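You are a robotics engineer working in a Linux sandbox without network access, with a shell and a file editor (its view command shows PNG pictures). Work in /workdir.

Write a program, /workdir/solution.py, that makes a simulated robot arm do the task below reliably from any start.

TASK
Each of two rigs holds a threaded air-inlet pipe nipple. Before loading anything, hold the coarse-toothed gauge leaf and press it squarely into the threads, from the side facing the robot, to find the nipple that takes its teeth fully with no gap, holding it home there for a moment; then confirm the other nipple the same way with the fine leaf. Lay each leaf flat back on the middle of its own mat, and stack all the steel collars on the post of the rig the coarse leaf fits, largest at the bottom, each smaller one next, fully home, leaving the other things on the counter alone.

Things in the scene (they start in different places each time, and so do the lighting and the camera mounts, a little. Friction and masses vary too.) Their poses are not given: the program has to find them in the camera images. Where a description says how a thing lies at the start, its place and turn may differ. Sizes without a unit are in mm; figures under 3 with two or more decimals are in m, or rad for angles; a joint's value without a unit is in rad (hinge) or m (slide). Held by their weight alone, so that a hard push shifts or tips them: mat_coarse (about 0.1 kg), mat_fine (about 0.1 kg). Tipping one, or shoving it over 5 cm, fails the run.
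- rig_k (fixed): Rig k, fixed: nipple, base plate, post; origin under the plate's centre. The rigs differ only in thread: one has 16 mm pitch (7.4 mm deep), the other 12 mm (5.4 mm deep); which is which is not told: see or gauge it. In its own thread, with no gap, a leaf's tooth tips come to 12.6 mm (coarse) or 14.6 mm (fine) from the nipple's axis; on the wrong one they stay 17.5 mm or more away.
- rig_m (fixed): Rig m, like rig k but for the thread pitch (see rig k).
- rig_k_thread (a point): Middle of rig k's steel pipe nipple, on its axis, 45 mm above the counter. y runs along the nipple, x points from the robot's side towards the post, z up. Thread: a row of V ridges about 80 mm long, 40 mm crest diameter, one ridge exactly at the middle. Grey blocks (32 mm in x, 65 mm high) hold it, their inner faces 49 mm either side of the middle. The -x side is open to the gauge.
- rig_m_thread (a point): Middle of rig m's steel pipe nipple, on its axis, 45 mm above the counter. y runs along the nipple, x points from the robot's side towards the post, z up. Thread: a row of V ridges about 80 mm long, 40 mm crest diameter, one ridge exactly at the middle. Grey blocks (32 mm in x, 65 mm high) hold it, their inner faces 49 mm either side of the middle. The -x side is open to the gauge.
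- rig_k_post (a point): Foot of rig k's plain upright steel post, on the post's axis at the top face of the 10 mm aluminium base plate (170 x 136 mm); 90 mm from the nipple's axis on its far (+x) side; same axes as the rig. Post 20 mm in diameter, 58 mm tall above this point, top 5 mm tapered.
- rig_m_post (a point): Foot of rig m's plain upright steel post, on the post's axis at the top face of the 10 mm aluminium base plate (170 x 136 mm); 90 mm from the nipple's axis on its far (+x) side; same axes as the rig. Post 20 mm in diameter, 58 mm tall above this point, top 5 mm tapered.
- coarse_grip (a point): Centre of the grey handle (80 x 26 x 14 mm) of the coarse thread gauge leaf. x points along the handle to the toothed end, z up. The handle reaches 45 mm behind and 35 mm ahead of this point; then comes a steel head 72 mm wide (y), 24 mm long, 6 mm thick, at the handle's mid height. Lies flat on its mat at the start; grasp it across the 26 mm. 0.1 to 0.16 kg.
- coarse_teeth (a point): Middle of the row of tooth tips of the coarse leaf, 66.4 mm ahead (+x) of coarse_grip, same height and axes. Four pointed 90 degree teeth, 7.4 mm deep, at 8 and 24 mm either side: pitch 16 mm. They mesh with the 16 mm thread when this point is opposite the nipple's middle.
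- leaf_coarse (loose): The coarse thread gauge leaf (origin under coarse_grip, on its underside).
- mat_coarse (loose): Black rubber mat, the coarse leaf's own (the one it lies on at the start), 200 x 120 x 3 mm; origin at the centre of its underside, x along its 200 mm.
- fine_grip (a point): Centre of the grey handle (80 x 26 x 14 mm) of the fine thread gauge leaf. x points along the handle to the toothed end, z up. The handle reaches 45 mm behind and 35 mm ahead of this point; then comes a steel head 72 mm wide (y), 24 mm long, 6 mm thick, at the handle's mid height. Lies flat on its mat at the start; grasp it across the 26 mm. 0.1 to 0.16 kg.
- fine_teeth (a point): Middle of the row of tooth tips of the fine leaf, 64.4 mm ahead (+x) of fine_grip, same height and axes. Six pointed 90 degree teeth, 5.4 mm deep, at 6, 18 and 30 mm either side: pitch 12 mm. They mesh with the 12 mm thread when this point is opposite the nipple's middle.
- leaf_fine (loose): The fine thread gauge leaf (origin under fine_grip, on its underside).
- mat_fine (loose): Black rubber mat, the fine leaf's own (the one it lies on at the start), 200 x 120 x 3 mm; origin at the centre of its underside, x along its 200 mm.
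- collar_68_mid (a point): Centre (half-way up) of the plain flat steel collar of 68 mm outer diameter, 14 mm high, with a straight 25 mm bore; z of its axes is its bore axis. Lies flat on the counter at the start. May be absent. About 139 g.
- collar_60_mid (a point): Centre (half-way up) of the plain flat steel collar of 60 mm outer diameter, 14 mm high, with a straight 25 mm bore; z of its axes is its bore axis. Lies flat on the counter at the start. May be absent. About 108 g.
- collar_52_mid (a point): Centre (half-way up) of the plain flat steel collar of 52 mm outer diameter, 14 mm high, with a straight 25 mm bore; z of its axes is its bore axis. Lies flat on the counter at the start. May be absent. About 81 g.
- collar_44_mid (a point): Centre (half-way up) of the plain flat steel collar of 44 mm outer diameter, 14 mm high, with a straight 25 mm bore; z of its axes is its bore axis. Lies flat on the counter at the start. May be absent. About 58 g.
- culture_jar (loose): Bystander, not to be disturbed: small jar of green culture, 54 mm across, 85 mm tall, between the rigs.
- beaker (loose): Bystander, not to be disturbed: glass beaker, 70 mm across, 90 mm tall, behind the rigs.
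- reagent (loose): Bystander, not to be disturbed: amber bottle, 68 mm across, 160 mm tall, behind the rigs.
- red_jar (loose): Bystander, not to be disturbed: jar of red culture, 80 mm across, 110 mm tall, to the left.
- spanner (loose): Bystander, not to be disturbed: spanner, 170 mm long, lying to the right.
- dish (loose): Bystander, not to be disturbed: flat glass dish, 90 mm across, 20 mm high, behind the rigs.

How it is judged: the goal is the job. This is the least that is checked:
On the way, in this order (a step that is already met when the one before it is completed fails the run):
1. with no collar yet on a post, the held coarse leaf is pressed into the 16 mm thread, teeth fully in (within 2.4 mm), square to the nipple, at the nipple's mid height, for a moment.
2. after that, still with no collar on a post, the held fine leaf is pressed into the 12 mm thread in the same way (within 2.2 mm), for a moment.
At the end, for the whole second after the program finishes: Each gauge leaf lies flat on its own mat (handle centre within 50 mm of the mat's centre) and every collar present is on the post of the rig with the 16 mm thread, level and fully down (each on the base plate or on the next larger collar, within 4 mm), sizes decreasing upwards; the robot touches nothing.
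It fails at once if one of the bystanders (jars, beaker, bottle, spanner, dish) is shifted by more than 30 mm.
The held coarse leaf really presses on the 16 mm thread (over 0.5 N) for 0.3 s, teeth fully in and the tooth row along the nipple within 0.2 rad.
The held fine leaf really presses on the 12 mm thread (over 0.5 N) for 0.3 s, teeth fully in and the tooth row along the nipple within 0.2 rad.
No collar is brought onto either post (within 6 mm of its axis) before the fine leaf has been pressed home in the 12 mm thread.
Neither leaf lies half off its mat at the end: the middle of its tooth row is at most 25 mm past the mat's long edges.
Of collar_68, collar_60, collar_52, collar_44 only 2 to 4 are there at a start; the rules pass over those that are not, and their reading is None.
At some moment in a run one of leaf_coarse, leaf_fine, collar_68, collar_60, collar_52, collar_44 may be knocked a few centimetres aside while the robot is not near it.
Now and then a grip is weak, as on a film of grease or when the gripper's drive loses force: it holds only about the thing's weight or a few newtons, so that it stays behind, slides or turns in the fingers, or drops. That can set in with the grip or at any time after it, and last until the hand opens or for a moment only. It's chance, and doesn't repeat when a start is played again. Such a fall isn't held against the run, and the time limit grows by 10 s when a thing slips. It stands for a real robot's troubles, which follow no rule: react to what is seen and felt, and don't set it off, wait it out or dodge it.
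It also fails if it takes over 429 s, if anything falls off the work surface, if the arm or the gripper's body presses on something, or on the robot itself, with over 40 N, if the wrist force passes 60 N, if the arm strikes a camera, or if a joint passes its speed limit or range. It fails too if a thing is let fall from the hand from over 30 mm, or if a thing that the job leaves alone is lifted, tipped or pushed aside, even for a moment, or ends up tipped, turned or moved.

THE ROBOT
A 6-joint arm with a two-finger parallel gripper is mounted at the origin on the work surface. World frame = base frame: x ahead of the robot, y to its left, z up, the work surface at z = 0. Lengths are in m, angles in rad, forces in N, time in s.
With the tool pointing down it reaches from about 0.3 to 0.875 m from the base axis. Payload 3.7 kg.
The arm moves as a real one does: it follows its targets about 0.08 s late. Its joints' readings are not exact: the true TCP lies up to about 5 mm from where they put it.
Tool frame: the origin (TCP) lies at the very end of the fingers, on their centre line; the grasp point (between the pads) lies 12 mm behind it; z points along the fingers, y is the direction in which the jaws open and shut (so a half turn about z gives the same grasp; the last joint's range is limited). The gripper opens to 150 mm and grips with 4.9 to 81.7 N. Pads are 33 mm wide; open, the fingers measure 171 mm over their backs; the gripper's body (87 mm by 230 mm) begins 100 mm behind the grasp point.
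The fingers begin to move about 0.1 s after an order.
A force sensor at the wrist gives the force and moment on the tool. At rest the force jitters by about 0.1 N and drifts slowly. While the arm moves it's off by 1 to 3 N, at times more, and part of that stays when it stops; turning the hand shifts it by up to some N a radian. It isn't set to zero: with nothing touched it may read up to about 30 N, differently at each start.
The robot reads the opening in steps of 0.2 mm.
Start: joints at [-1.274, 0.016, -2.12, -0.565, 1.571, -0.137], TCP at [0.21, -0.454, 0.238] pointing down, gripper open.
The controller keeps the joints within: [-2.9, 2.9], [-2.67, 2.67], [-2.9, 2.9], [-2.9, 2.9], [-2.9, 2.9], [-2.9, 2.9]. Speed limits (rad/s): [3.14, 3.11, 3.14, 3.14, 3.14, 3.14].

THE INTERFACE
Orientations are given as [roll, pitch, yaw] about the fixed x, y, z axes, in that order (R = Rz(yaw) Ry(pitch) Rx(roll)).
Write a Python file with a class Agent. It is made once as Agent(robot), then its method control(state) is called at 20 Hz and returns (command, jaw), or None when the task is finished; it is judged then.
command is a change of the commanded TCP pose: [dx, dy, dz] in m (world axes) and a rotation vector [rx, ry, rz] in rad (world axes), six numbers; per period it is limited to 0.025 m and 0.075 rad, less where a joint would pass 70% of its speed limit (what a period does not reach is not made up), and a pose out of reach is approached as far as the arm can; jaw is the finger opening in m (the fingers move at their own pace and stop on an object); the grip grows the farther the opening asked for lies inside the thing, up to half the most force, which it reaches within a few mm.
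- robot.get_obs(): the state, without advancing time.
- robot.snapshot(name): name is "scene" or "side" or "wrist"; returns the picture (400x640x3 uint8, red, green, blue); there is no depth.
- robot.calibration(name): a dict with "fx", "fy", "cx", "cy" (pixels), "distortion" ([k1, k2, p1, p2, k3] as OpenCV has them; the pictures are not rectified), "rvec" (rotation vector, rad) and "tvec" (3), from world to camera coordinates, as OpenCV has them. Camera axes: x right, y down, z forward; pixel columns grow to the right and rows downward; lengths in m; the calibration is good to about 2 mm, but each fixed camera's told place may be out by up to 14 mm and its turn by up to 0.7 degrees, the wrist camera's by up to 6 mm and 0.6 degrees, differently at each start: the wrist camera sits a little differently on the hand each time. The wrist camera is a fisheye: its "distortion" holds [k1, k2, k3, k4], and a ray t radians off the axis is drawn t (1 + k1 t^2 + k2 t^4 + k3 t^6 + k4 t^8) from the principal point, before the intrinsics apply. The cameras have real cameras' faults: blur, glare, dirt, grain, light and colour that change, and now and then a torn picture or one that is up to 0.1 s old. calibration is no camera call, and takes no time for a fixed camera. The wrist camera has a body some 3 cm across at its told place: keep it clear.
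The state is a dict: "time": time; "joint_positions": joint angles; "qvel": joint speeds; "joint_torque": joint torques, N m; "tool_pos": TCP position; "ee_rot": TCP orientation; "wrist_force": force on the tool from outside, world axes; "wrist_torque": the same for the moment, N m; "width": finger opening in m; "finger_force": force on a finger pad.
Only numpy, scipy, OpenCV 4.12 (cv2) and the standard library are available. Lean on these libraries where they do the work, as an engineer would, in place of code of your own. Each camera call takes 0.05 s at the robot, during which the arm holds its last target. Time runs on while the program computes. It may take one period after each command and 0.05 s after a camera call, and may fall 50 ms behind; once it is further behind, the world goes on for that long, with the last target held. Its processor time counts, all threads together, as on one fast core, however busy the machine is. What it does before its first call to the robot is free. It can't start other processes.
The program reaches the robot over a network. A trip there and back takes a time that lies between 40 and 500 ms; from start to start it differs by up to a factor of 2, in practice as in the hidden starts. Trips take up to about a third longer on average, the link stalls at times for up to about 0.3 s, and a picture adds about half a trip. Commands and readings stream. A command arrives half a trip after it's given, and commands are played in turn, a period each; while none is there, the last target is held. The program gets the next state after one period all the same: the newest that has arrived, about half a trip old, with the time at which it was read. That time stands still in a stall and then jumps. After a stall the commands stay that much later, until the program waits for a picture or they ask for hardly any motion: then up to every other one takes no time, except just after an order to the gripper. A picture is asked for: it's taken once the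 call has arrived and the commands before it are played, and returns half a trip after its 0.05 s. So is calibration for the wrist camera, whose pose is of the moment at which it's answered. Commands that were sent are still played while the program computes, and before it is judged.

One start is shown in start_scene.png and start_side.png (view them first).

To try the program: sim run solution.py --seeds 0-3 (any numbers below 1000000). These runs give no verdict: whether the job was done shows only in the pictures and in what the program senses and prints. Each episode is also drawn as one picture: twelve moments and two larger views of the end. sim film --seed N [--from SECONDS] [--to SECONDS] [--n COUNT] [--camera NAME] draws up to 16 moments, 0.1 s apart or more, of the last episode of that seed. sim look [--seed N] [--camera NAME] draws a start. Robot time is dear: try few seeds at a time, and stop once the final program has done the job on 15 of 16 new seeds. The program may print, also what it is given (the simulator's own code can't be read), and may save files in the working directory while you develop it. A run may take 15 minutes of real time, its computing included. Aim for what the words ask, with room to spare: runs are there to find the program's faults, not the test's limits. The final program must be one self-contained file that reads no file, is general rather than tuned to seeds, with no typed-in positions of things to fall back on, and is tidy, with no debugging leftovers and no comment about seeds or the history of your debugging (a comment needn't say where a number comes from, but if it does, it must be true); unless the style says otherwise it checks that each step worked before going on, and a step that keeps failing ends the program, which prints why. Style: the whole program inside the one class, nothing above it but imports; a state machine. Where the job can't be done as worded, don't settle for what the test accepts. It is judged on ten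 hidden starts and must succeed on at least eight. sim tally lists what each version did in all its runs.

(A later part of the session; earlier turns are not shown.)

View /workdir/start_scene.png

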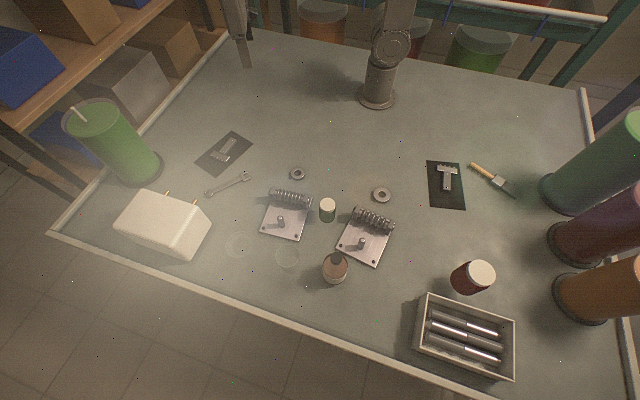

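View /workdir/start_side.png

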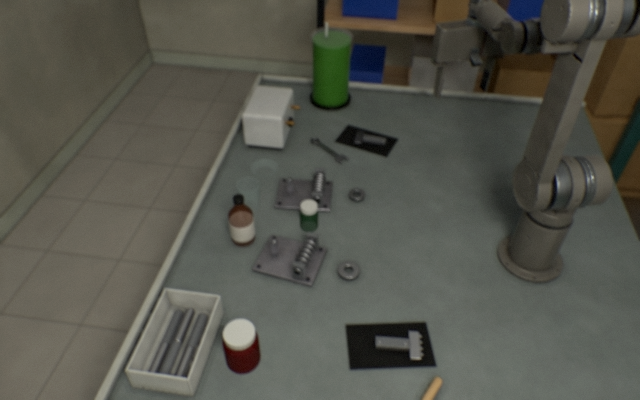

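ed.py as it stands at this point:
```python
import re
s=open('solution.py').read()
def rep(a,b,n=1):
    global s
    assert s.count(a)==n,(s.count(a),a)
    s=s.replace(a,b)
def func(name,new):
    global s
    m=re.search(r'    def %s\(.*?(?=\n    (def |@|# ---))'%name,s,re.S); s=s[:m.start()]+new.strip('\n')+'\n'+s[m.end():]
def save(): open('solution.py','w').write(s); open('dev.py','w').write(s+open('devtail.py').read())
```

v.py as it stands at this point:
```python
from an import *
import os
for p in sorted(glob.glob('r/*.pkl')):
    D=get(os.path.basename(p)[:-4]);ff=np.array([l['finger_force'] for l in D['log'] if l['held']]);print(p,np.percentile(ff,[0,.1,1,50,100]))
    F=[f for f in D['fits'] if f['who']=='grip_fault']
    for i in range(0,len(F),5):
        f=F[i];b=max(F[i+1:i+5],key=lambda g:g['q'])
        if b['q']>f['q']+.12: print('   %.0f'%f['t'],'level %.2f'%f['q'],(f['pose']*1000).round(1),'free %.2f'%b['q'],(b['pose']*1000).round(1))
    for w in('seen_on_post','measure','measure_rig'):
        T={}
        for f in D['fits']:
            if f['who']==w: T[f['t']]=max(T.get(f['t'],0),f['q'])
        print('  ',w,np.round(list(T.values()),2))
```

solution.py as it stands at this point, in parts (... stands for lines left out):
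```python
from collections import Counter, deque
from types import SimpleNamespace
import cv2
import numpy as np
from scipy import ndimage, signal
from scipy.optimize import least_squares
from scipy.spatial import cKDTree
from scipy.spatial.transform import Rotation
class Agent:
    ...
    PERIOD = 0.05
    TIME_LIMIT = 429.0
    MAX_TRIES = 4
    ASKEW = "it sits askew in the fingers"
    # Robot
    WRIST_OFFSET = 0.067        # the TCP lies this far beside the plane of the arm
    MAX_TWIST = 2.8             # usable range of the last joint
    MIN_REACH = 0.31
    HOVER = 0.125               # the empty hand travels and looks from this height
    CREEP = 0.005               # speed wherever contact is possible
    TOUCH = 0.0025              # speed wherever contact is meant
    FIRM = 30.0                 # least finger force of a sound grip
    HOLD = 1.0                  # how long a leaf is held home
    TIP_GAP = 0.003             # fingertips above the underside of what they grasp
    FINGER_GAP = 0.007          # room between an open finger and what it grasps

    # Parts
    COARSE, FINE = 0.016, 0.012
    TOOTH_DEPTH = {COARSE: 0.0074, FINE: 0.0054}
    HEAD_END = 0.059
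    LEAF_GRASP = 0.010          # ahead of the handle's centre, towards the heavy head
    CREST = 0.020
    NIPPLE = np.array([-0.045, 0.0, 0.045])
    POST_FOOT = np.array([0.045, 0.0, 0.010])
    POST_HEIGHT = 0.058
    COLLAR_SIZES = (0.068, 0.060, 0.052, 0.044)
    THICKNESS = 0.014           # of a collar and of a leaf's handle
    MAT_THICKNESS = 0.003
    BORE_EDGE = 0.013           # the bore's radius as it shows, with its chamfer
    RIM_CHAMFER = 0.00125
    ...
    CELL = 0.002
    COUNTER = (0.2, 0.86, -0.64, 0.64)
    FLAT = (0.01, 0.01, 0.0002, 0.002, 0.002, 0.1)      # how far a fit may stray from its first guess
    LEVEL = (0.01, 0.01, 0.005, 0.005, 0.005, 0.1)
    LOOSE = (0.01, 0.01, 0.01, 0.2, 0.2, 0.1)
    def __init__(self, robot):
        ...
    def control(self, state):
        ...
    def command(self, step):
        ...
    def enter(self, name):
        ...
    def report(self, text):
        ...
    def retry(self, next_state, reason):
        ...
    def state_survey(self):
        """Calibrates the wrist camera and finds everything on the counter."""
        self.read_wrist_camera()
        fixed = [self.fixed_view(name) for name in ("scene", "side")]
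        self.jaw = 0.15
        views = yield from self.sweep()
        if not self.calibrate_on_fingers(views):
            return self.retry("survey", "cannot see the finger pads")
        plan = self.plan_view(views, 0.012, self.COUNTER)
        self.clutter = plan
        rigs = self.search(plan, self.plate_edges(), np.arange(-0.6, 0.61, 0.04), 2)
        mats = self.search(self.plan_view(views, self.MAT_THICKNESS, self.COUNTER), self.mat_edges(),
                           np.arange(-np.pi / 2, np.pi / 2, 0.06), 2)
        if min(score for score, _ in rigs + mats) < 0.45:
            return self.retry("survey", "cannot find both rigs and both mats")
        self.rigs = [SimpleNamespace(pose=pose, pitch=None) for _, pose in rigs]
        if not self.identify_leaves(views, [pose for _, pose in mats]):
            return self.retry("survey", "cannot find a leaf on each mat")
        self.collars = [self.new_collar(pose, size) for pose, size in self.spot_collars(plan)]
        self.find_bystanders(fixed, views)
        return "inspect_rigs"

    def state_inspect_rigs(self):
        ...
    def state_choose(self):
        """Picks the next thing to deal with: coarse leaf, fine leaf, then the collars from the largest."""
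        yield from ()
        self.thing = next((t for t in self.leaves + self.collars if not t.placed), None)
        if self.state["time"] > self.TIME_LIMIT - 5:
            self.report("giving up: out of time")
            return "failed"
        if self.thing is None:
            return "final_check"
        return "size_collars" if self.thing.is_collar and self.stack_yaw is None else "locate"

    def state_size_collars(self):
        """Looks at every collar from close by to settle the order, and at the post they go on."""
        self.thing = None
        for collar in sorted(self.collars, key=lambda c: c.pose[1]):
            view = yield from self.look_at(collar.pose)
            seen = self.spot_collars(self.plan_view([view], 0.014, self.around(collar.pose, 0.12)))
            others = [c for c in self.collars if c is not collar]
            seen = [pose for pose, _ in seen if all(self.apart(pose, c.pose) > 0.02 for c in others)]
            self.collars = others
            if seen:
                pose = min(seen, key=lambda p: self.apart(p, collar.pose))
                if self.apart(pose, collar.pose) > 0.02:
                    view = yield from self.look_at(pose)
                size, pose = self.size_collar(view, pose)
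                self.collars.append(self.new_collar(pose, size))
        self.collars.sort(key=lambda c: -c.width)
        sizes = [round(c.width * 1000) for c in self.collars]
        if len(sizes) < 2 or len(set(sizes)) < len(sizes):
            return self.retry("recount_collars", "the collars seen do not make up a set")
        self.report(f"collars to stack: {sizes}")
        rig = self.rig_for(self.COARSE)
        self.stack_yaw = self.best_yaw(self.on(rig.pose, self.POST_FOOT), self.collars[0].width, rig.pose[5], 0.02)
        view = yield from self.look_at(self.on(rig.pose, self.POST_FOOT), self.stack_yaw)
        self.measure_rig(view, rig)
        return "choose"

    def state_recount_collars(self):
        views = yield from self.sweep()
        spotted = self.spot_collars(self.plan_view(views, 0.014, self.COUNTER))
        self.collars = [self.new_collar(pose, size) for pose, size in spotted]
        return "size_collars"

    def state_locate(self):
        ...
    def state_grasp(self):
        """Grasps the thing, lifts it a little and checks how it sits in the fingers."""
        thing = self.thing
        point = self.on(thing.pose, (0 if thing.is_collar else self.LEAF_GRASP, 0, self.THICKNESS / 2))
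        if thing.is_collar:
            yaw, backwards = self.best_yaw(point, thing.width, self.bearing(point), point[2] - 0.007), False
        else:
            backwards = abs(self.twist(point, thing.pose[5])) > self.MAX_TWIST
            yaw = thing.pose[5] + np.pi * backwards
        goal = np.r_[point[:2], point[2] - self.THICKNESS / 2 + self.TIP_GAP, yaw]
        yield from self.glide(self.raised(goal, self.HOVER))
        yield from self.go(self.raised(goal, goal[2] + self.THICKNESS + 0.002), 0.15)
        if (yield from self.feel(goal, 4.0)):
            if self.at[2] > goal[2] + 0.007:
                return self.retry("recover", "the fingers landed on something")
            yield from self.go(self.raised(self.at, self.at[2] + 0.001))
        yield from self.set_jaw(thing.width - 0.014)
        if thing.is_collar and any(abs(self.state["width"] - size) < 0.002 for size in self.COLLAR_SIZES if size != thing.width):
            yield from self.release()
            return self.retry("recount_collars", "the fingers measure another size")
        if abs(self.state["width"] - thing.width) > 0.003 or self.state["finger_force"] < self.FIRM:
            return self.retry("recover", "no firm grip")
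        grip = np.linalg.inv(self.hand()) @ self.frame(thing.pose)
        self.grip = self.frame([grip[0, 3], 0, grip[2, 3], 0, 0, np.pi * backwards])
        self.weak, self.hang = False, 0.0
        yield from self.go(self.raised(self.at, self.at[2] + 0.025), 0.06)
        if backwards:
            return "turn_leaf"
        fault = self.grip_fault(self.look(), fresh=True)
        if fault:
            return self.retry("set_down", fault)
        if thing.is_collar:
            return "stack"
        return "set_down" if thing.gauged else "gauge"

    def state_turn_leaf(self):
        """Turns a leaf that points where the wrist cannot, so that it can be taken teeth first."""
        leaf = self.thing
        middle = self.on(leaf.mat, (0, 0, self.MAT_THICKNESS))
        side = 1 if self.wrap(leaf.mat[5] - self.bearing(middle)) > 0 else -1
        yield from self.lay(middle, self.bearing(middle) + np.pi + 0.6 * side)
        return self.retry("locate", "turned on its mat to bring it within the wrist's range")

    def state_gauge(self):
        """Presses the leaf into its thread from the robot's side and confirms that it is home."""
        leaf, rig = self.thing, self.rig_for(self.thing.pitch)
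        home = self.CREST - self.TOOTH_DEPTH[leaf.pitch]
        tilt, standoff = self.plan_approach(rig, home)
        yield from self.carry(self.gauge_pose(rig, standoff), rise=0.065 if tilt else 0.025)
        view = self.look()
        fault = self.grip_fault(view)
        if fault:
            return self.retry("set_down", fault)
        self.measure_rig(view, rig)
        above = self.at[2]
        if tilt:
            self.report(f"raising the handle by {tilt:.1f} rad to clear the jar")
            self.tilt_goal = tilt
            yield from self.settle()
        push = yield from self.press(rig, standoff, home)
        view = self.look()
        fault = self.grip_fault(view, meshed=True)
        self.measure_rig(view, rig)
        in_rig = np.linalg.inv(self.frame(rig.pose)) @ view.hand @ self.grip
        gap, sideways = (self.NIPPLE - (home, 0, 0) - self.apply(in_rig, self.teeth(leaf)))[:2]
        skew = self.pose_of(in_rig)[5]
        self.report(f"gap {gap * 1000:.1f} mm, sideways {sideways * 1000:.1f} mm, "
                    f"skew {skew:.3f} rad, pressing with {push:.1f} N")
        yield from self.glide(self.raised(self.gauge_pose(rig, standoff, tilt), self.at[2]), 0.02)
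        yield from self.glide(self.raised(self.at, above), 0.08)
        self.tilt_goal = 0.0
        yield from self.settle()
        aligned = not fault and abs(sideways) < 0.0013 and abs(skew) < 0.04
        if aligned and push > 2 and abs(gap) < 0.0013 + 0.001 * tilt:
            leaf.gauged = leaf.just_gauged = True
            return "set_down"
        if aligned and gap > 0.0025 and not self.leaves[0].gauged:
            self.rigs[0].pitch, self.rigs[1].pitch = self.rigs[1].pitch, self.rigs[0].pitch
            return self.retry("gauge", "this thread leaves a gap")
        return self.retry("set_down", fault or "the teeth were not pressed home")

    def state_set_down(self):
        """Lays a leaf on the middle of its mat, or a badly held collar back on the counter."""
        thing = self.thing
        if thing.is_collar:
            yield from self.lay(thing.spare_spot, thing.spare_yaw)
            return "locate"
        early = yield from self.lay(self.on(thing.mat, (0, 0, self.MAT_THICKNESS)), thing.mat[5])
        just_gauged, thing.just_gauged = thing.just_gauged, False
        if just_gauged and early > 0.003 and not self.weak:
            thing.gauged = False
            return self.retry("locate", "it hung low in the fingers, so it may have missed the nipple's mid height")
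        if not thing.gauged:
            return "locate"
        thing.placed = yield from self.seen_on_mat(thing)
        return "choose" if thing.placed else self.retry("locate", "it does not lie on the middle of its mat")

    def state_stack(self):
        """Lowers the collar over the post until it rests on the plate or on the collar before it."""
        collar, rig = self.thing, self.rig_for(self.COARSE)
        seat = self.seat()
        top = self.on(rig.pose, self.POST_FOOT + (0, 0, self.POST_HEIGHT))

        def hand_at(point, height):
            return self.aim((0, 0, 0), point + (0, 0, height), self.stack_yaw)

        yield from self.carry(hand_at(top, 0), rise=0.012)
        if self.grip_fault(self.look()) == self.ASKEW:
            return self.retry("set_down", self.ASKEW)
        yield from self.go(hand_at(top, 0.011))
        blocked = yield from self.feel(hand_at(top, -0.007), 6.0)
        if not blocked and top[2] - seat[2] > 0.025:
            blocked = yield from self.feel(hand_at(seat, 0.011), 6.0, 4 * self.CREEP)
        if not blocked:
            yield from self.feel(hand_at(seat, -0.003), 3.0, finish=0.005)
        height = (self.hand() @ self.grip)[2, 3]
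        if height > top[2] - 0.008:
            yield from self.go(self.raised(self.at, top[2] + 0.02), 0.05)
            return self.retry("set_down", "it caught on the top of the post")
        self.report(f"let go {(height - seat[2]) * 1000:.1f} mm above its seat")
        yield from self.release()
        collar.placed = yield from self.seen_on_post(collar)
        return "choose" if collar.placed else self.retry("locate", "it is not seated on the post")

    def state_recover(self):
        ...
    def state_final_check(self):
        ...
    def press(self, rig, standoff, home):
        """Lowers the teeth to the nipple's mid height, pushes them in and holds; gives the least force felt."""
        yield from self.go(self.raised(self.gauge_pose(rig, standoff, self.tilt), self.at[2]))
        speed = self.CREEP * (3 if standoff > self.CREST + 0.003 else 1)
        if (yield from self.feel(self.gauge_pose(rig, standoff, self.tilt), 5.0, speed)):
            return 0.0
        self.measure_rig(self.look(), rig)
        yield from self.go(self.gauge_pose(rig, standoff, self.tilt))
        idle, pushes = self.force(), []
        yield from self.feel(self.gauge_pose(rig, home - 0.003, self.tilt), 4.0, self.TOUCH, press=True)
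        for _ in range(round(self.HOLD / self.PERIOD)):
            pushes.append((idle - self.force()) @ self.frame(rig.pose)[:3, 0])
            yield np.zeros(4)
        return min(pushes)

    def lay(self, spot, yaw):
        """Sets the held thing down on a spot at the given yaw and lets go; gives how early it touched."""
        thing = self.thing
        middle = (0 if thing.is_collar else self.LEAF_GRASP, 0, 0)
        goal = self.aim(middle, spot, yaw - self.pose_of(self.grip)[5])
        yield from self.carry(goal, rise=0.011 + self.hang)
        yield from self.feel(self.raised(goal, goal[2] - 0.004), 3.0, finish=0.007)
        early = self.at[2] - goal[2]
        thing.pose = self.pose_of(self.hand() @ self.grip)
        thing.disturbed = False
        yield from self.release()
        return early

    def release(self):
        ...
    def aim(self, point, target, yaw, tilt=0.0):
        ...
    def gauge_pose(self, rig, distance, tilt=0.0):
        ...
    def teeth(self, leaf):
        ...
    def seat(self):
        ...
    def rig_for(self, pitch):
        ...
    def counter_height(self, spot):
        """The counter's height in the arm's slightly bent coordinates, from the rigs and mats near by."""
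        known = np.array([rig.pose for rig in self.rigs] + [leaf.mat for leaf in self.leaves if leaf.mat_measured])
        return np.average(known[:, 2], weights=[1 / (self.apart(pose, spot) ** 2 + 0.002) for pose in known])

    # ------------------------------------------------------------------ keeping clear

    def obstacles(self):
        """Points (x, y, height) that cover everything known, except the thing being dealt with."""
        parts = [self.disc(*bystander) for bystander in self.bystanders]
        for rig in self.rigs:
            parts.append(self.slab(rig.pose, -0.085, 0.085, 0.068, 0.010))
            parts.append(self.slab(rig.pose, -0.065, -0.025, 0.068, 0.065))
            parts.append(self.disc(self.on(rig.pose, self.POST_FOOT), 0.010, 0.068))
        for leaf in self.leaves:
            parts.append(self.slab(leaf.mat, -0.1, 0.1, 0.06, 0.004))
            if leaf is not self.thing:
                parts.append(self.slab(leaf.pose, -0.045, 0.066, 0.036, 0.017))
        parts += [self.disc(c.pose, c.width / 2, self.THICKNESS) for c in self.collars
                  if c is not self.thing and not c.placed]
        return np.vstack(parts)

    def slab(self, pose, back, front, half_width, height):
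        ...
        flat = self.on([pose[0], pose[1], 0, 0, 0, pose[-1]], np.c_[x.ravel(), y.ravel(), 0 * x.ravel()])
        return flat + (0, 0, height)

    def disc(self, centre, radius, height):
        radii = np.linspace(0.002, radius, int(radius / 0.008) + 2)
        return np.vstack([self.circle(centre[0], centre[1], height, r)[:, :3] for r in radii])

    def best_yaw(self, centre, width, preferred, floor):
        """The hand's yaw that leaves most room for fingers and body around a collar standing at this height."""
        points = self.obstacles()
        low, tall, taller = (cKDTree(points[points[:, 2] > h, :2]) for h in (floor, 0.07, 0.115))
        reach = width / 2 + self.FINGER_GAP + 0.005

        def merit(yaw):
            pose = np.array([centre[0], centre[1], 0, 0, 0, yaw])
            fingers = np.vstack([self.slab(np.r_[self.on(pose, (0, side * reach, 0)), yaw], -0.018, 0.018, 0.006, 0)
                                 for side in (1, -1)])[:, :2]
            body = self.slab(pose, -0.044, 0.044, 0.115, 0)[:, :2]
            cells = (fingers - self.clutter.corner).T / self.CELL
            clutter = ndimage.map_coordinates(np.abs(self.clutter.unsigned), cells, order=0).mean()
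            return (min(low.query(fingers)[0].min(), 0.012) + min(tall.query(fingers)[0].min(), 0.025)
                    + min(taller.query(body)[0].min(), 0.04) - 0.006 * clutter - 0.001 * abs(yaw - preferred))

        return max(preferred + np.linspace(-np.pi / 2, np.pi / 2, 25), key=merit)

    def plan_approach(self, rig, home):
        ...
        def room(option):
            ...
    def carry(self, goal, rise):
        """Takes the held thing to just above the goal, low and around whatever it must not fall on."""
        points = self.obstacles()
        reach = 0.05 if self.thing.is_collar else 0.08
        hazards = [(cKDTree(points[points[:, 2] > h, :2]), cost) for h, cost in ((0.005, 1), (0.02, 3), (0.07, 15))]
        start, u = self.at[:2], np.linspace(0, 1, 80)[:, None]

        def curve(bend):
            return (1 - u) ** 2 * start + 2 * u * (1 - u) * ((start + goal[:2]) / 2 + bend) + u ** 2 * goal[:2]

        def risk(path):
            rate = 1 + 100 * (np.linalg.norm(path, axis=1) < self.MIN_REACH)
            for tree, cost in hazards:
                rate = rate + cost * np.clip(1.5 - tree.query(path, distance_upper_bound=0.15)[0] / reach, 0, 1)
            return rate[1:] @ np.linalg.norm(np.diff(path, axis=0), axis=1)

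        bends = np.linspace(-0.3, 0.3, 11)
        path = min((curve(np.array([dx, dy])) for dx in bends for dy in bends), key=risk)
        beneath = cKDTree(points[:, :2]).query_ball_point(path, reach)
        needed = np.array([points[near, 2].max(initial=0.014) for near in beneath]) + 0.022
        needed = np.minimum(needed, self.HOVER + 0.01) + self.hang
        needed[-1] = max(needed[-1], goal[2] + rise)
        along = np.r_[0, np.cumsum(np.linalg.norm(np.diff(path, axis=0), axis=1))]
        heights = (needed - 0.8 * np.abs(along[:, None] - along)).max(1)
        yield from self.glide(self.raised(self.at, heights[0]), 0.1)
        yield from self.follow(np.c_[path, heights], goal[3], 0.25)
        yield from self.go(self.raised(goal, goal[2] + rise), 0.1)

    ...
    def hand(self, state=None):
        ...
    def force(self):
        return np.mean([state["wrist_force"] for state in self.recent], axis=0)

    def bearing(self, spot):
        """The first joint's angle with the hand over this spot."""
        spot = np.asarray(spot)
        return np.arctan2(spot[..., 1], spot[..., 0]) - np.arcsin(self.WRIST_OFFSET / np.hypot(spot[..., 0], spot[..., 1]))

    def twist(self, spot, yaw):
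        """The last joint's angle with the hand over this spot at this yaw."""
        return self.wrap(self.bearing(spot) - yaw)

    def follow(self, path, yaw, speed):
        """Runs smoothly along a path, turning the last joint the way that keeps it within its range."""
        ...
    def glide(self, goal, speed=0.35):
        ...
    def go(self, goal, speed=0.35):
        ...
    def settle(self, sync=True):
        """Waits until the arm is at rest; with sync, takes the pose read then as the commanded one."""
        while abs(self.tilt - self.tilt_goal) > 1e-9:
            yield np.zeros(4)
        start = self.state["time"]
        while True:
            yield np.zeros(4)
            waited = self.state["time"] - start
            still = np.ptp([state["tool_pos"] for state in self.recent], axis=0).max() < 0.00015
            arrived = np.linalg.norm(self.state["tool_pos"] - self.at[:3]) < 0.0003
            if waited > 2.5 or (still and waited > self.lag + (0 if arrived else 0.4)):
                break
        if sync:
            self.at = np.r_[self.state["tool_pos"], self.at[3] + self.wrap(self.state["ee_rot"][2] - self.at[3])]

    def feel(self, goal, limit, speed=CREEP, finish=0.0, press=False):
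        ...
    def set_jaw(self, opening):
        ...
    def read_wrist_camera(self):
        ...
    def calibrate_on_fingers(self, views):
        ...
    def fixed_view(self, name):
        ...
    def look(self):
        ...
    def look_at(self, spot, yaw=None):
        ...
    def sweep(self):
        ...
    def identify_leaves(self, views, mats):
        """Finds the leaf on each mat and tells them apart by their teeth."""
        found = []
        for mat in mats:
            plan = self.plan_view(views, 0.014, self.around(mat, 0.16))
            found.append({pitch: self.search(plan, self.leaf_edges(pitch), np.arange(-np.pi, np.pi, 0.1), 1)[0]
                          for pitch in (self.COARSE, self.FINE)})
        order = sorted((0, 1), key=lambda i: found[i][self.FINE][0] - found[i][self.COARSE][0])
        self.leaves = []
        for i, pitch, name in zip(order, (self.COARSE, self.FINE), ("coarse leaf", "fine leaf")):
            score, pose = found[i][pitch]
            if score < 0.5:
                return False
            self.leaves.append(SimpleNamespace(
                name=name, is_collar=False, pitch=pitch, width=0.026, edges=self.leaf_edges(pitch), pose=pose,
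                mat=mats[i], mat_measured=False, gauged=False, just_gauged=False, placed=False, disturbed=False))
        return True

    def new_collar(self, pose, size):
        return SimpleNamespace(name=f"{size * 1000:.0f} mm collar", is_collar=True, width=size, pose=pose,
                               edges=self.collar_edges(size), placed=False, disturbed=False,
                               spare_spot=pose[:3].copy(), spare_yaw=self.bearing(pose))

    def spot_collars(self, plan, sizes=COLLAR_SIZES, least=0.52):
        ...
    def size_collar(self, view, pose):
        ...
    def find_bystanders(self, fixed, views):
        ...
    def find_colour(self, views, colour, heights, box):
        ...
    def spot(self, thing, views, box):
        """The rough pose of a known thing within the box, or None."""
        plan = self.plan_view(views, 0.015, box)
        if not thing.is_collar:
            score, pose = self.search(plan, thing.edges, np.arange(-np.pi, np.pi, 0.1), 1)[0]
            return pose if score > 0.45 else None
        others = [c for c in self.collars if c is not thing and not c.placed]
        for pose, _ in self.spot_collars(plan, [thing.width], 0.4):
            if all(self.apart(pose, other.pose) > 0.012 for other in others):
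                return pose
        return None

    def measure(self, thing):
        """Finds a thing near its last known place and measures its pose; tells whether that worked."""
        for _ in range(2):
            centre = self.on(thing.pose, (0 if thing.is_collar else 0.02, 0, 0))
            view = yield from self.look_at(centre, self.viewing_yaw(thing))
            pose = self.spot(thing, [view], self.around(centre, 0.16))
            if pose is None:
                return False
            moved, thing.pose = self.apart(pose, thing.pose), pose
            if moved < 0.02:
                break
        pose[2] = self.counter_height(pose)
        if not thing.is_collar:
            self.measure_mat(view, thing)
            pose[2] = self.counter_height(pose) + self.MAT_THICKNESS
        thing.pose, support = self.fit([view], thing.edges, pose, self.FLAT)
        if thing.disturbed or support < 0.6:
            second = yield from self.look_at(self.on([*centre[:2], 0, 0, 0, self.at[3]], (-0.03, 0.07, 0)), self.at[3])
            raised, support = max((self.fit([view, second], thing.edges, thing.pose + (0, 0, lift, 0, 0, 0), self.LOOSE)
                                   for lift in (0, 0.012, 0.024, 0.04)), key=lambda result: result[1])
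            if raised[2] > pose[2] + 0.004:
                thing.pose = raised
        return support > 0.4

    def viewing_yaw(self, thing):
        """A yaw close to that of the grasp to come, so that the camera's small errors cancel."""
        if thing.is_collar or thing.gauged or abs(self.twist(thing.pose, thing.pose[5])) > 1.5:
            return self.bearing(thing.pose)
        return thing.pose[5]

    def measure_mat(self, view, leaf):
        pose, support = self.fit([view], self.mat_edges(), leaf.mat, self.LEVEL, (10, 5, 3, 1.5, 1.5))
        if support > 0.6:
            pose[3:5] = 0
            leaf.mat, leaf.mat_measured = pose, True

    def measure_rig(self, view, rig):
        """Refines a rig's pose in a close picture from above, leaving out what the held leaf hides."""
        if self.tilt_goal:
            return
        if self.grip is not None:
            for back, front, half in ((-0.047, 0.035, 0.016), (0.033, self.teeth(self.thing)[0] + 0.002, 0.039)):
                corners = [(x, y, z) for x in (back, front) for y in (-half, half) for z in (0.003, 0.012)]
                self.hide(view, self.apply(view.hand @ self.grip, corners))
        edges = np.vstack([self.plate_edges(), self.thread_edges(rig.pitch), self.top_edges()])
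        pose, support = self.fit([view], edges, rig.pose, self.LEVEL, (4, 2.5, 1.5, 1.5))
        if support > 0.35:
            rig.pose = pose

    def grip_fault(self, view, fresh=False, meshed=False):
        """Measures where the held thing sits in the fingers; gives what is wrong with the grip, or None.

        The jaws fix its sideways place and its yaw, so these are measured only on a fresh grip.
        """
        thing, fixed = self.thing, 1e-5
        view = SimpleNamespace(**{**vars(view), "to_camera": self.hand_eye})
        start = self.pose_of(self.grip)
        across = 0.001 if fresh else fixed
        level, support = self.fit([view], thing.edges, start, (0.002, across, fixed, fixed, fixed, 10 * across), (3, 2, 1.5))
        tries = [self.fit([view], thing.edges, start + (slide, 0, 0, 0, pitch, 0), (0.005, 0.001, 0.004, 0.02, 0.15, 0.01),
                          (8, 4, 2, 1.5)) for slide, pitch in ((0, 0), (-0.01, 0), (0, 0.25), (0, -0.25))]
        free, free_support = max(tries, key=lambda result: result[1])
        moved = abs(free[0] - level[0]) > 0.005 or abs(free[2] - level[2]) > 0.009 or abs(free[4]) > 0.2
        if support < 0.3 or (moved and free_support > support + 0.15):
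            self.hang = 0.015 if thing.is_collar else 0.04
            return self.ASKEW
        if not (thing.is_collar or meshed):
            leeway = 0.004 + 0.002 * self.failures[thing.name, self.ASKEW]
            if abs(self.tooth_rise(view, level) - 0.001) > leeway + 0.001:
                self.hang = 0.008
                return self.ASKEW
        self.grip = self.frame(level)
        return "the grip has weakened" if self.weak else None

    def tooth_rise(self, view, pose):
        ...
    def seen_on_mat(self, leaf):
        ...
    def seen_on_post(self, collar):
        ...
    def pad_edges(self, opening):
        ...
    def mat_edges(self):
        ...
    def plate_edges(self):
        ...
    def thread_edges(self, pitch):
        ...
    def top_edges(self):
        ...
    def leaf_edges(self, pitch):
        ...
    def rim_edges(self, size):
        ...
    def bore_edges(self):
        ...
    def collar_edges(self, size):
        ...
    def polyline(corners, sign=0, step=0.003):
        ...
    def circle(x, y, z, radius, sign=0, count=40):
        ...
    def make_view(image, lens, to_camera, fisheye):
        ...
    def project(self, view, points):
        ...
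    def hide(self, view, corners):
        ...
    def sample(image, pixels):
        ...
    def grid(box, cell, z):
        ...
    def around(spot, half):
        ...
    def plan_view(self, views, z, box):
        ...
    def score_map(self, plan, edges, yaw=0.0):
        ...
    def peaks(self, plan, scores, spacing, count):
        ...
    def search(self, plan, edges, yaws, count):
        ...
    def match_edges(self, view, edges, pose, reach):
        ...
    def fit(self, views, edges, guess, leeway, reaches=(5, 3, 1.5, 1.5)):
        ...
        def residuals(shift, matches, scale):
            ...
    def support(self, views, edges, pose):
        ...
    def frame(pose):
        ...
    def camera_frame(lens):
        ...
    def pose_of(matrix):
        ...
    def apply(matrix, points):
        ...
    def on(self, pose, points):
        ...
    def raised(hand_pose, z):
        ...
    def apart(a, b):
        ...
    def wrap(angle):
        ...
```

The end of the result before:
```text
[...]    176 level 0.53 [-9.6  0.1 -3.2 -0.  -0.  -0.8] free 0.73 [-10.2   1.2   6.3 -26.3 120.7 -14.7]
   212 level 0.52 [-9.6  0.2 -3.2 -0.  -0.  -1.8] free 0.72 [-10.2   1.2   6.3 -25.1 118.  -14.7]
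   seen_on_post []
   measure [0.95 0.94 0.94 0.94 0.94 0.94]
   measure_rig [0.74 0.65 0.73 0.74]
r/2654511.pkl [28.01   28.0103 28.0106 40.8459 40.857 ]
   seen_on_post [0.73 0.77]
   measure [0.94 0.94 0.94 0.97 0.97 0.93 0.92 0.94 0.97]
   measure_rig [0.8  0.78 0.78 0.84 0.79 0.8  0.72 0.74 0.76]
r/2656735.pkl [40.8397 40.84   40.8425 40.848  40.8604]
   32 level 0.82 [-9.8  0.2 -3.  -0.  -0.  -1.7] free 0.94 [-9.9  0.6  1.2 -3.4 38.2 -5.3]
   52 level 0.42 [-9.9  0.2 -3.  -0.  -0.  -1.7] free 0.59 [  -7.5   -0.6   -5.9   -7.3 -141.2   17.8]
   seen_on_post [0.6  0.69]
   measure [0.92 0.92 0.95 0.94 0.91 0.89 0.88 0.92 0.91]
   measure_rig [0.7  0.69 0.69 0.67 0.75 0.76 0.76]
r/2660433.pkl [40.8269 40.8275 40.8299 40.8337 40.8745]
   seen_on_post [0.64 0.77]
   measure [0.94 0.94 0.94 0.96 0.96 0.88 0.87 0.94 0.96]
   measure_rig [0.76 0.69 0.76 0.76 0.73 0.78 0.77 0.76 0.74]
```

```bash
cd /workdir; cat > e3.py <<'E'
from ed import *
rep("FIRM = 30.0 ","FIRM = 38.5 ")
func('grip_fault','''
    def grip_fault(self, view, fresh=False, meshed=False):
        """Measures where the held thing sits in the fingers; gives what is wrong with the grip, or None.

        The jaws fix its sideways place and its yaw, so these are measured only on a fresh grip. Poor light
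        can make a sound grip look askew, so looks alone are believed only once for each thing.
        """
        thing, fixed = self.thing, 1e-5
        view = SimpleNamespace(**{**vars(view), "to_camera": self.hand_eye})
        across = 0.001 if fresh else fixed
        pose, support = self.fit([view], thing.edges, self.pose_of(self.grip),
                                 (0.002, across, fixed, fixed, fixed, 10 * across), (5, 3, 2, 1.5))
        if support > 0.2:
            self.grip = self.frame(pose)
        askew = not meshed and (support < 0.35 or not (thing.is_collar or -0.004 < self.tooth_rise(view, pose) < 0.006))
        if askew and (self.weak or not self.failures[thing.name, self.ASKEW]):
            self.hang = 0.012 if thing.is_collar or support > 0.6 else 0.04
            return self.ASKEW
        return "the grip has weakened" if self.weak else None
''')
rep("abs(gap) < 0.0013 + 0.001 * tilt","-0.003 < gap < 0.0018")
rep("""        collar.placed = yield from self.seen_on_post(collar)
""","""        collar.pose[:3] = seat
        collar.placed = abs(height - seat[2]) < 0.002 or (yield from self.seen_on_post(collar))
""")
rep("""        if backwards:
            return "turn_leaf"
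""","""        if thing.propped:
            self.hang = 0.02
            return self.retry("set_down", "it lay on something, so it is laid flat first")
        if backwards:
            return "turn_leaf"
""")
rep("placed=False, disturbed=False))","placed=False,\n                disturbed=False, propped=False))")
rep("placed=False, disturbed=False,\n                               spare","placed=False, disturbed=False, propped=False,\n                               spare")
rep("""        yield from self.lay(self.on(thing.mat, (0, 0, self.MAT_THICKNESS)), thing.mat[5])
""","",0)
rep("""        early = yield from self.lay(self.on(thing.mat, (0, 0, self.MAT_THICKNESS)), thing.mat[5])
""","""        middle = self.on(thing.mat, (0, 0, self.MAT_THICKNESS))
        hand_yaw = min((thing.mat[5], thing.mat[5] + np.pi), key=lambda yaw: abs(self.twist(middle, yaw)))
        early = yield from self.lay(middle, hand_yaw)
""")
rep("self.lay(thing.spare_spot, thing.spare_yaw)","self.lay(thing.spare_spot, self.best_yaw(thing.spare_spot, thing.width, self.bearing(thing.spare_spot)))")
rep(", spare_yaw=self.bearing(pose))",")")
rep("def best_yaw(self, centre, width, preferred, floor):","def best_yaw(self, centre, width, preferred):")
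rep("around a collar standing at this height.","around a collar whose underside is at centre.")
rep("for h in (floor, 0.07, 0.115))","for h in (centre[2], 0.07, 0.115))")
rep("self.collars[0].width, rig.pose[5], 0.02)","self.collars[0].width, rig.pose[5])")
rep("self.best_yaw(point, thing.width, self.bearing(point), point[2] - 0.007)","self.best_yaw(thing.pose, thing.width, self.bearing(point))")
rep("self.lay(middle, self.bearing(middle) + np.pi + 0.6 * side)","self.lay(middle, self.bearing(middle) + 0.6 * side)")
rep("on a spot at the given yaw and lets go","on a spot, the hand at this yaw, and lets go")
rep("spot, yaw - self.pose_of(self.grip)[5])","spot, yaw)")
rep("""            score, pose = self.search(plan, thing.edges, np.arange(-np.pi, np.pi, 0.1), 1)[0]
            return pose if score > 0.45 else None
        others = [c for c in self.collars if c is not thing and not c.placed]
        for pose, _ in self.spot_collars(plan, [thing.width], 0.4):
            if all(self.apart(pose, other.pose) > 0.012 for other in others):
                return pose
        return None
""","""            found = [pose for score, pose in self.search(plan, thing.edges, np.arange(-np.pi, np.pi, 0.1), 2) if score > 0.42]
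        else:
            found = [pose for pose, _ in self.spot_collars(plan, [thing.width], 0.4)]
        others = [other for other in self.leaves + self.collars if other is not thing and other.is_collar == thing.is_collar]
        return next((pose for pose in found if all(self.apart(pose, other.pose) > 0.012 for other in others)), None)
""")
func('measure','''
    def measure(self, thing):
        """Finds a thing near its last known place and measures its pose; tells whether that worked."""
        for _ in range(2):
            centre = self.on(thing.pose, (0 if thing.is_collar else 0.02, 0, 0))
            view = yield from self.look_at(centre, self.viewing_yaw(thing))
            pose = self.spot(thing, [view], self.around(centre, 0.18))
            if pose is None:
                return False
            moved, thing.pose = self.apart(pose, thing.pose), pose
            if moved < 0.015:
                break
            self.report(f"found {moved * 1000:.0f} mm from where it was")
            thing.disturbed = True
        if not thing.is_collar:
            self.measure_mat(view, thing)
        pose[2] = self.resting_height(thing)
        thing.pose, support = self.fit([view], thing.edges, pose, self.FLAT)
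        thing.propped = False
        if support < 0.6 or (thing.disturbed and self.may_be_propped(thing)):
            second = yield from self.look_at(self.on([*centre[:2], 0, 0, 0, self.at[3]], (-0.03, 0.07, 0)), self.at[3])
            raised, support = max((self.fit([view, second], thing.edges, thing.pose + (0, 0, lift, 0, 0, 0), self.LOOSE)
                                   for lift in (0, 0.012, 0.024, 0.04)), key=lambda result: result[1])
            if raised[2] > pose[2] + 0.004:
                thing.pose, thing.propped = raised, True
        return support > 0.4

    def footprint(self, thing):
        return self.disc(thing.pose, thing.width / 2, 0) if thing.is_collar else self.slab(thing.pose, -0.045, 0.035, 0.013, 0)

    def resting_height(self, thing):
        """The height of a thing's underside where it lies: on the counter, on a mat, or partly on one."""
        points, share = self.footprint(thing), 0.0
        for leaf in self.leaves:
            on_mat = self.apply(np.linalg.inv(self.frame(leaf.mat)), points)
            share += np.mean((np.abs(on_mat[:, :2]) < (0.1, 0.06)).all(1))
        return self.counter_height(thing.pose) + self.MAT_THICKNESS * min(1.0, 2 * share)

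    def may_be_propped(self, thing):
        """Whether the thing's outline overlaps something it could be lying on."""
        points = self.obstacles(thing)
        outline = self.on(thing.pose, thing.edges[:, :3])[:, :2]
        return cKDTree(points[points[:, 2] > 0.005, :2]).query(outline)[0].min() < 0.003
''')
rep("def obstacles(self):","def obstacles(self, thing):")
rep("except the thing being dealt with.","except this thing.")
rep("if leaf is not self.thing:","if leaf is not thing:")
rep("""for c in self.collars
                  if c is not self.thing and not c.placed]""","""for c in self.collars if c is not thing]""")
rep("self.obstacles()","self.obstacles(self.thing)",2)
rep("""        views = yield from self.sweep()
        left = [""","""        if self.state["time"] > self.TIME_LIMIT - 30:
            self.report("finished, with no time left for a last look")
            return "done"
        views = yield from self.sweep()
        left = [""")
rep("""        if self.state["time"] > self.TIME_LIMIT - 5:
            self.report("giving up: out of time")
            return "failed"
""","")
rep("        yield from ()\n","        yield np.zeros(4)\n")
save()
E
python3 e3.py; cat > inj.py <<'E'

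Dev = Agent
class Agent(Dev):
    """forces drops"""
    def control(s,st):
        r=super().control(st)
        if r is None: return r
        d=s.__dict__.setdefault('done',set()); th=s.thing
        if s.grip is not None and s.sname in('gauge','stack'):
            rig=s.rig_for(s.COARSE if th.is_collar else th.pitch)
            var=int(s.rigs[0].pose[0]*500)%2
            if th.is_collar:
                k=s.collars.index(th); dist=s.apart(s.at,s.on(rig.pose,s.POST_FOOT)); trig=dist<[0.045,0.16,0,0][(k+var)%2 if k<2 else 2]
            else:
                dist=s.apart(s.at,s.on(rig.pose,s.NIPPLE)); trig=dist<(0.085 if var else 0.2) and th.pitch==s.COARSE
            if trig and th.name not in d:
                d.add(th.name); s.opn=6; print('INJECT',th.name,round(st['time'],1),s.at.round(3),round(dist,3))
        if s.__dict__.get('opn',0)>0:
            s.opn-=1; return r[0],th.width+0.006
        return r
E
cat dev.py inj.py > devi.py; time sim run devi.py --seeds 9,2,6,8
```

```text
seed 9: ran (302.79 s, 3.39 s of it while the program computed)
  peaks (forces smoothed over 0.04 s; joint_speed as a share of its limit): {'wrist_N': 18.45, 'joint_speed': 0.4}
  printed:
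    INJECT coarse leaf 34.5 [ 0.362  0.031  0.036 -0.897] 0.198
      35.2 s  coarse leaf: slipped out of the fingers
      40.6 s  coarse leaf: found 57 mm from where it was
      67.3 s  coarse leaf: gap -0.0 mm, sideways -0.0 mm, skew 0.001 rad, pressing with 6.0 N
     104.3 s  fine leaf: raising the handle by 0.5 rad to clear the jar
     121.5 s  fine leaf: gap 1.5 mm, sideways -0.1 mm, skew 0.002 rad, pressing with 7.3 N
     145.3 s  collars to stack: [68, 44]
    INJECT 68 mm collar 162.9 [ 0.599  0.076  0.09  -0.01 ] 0.043
     163.6 s  68 mm collar: slipped out of the fingers
     167.8 s  68 mm collar: found 44 mm from where it was
     179.3 s  68 mm collar: no firm grip
     194.8 s  68 mm collar: it lay on something, so it is laid flat first
     234.2 s  68 mm collar: let go 0.9 mm above its seat
    INJECT 44 mm collar 249.2 [0.582 0.227 0.036 0.299] 0.157
     250.0 s  44 mm collar: slipped out of the fingers
     254.0 s  44 mm collar: found 59 mm from where it was
     280.2 s  44 mm collar: let go -0.0 mm above its seat
     300.7 s  finished
    log 2722368 lag 0.3
seed 2: ran (309.37 s, 3.52 s of it while the program computed)
  peaks (forces smoothed over 0.04 s; joint_speed as a share of its limit): {'wrist_N': 19.8, 'joint_speed': 0.4}
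  printed:
    INJECT coarse leaf 35.3 [ 0.398  0.203  0.087 -0.207] 0.083
      36.1 s  coarse leaf: slipped out of the fingers
      41.5 s  coarse leaf: found 45 mm from where it was
      69.1 s  coarse leaf: gap -0.3 mm, sideways 0.2 mm, skew 0.000 rad, pressing with 6.7 N
     118.8 s  fine leaf: gap 0.3 mm, sideways 0.4 mm, skew 0.000 rad, pressing with 7.1 N
     141.8 s  collars to stack: [60, 44]
    INJECT 60 mm collar 156.8 [ 0.531  0.015  0.036 -0.173] 0.157
     157.6 s  60 mm collar: slipped out of the fingers
     161.5 s  60 mm collar: found 61 mm from where it was
     174.0 s  60 mm collar: it lay on something, so it is laid flat first
     212.2 s  60 mm collar: let go 0.8 mm above its seat
    INJECT 44 mm collar 227.2 [ 0.558  0.127  0.09  -0.148] 0.041
     227.9 s  44 mm collar: slipped out of the fingers
     231.8 s  44 mm collar: found 56 mm from where it was
     245.5 s  44 mm collar: it lay on something, so it is laid flat first
     288.1 s  44 mm collar: let go 0.4 mm above its seat
     307.4 s  finished
    log 2727502 lag 0.3
seed 6: stopped at 413.92 s: the program stopped with an error, or used up its computing time (413.92 s, 4.9 s of it while the program computed)
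  peaks (forces smoothed over 0.04 s; joint_speed as a share of its limit): {'wrist_N': 26.82, 'joint_speed': 0.39}
  printed:
    Traceback (most recent call last):
      File "/workdir/devi.py", line 1158, in control
        r=super().control(st)
      File "/workdir/devi.py", line 1150, in control
        pickle.dump(dict(log=s.log,fits=s.fits,imgs=s.imgs,names=s.names,by=s.bystanders,rigs=s.rigs,leaves=s.leaves,collars=s.collars,he=s.hand_eye),open('r/%s.pkl'%tag,'wb'))
        ~~~~~~~~~~~^^^^^^^^^^^^^^^^^^^^^^^^^^^^^^^^^^^^^^^^^^^^^^^^^^^^^^^^^^^^^^^^^^^^^^^^^^^^^^^^^^^^^^^^^^^^^^^^^^^^^^^^^^^^^^^^^^^^^^^^^^^^^^^^^^^^^^^^^^^^^^^^^^^^^^^^^^^^^
    OSError: [Errno 27] File too large
    INJECT coarse leaf 33.0 [ 0.483 -0.285  0.087  0.086] 0.084
      33.7 s  coarse leaf: slipped out of the fingers
      39.0 s  coarse leaf: found 25 mm from where it was
      50.0 s  coarse leaf: the fingers landed on something
      65.2 s  coarse leaf: no firm grip
      82.3 s  coarse leaf: it lay on something, so it is laid flat first
      92.2 s  coarse leaf: found 17 mm from where it was
     107.5 s  coarse leaf: it sits askew in the fingers
     152.4 s  coarse leaf: gap 0.2 mm, sideways 0.1 mm, skew -0.002 rad, pressing with 7.8 N
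     180.9 s  fine leaf: the grip has weakened
     216.2 s  fine leaf: gap 0.4 mm, sideways -0.1 mm, skew -0.001 rad, pressing with 6.8 N
     237.8 s  collars to stack: [60, 44]
    INJECT 60 mm collar 253.7 [ 0.498 -0.259  0.087 -0.469] 0.158
     254.5 s  60 mm collar: slipped out of the fingers
     258.9 s  60 mm collar: found 99 mm from where it was
     286.8 s  60 mm collar: let go 1.0 mm above its seat
    INJECT 44 mm collar 302.8 [ 0.643 -0.227  0.09   0.077] 0.043
     303.5 s  44 mm collar: slipped out of the fingers
     307.8 s  44 mm collar: found 101 mm from where it was
     318.9 s  44 mm collar: no firm grip
     349.8 s  44 mm collar: let go 0.6 mm above its seat
     370.6 s  found 86 mm from where it was
     372.7 s  the coarse leaf has moved on its mat
     413.4 s  finished
    log 2746004 lag 0.3
seed 8: ran (331.87 s, 3.74 s of it while the program computed)
  peaks (forces smoothed over 0.04 s; joint_speed as a share of its limit): {'wrist_N': 39.83, 'joint_speed': 0.4}
  printed:
      39.0 s  coarse leaf: turned on its mat to bring it within the wrist's range
    INJECT coarse leaf 55.5 [ 0.488 -0.092  0.087  0.188] 0.084
      56.3 s  coarse leaf: slipped out of the fingers
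      74.3 s  coarse leaf: it sits askew in the fingers
     127.5 s  coarse leaf: gap 0.7 mm, sideways 0.1 mm, skew 0.000 rad, pressing with 6.5 N
     177.0 s  fine leaf: gap 0.6 mm, sideways -0.1 mm, skew -0.000 rad, pressing with 6.6 N
     200.2 s  collars to stack: [68, 60]
    INJECT 68 mm collar 217.0 [ 0.508 -0.039  0.087  0.098] 0.154
     217.8 s  68 mm collar: slipped out of the fingers
     222.5 s  68 mm collar: found 134 mm from where it was
     248.9 s  68 mm collar: let go 1.0 mm above its seat
     261.3 s  60 mm collar: no firm grip
    INJECT 60 mm collar 278.2 [ 0.659 -0.102  0.09   0.162] 0.039
     279.0 s  60 mm collar: slipped out of the fingers
     283.0 s  60 mm collar: found 121 mm from where it was
     309.8 s  60 mm collar: let go 0.5 mm above its seat
     329.8 s  finished
    log 2727252 lag 0.3
seed 2 drawn, picture: /workdir/pics/film_25_2.png
seed 6 drawn, picture: /workdir/pics/film_25_6.png
seed 8 drawn, picture: /workdir/pics/film_25_8.png
seed 9 drawn, picture: /workdir/pics/film_25_9.png
4 run

real	12m41.902s
user	0m0.057s
sys	0m0.004s
```

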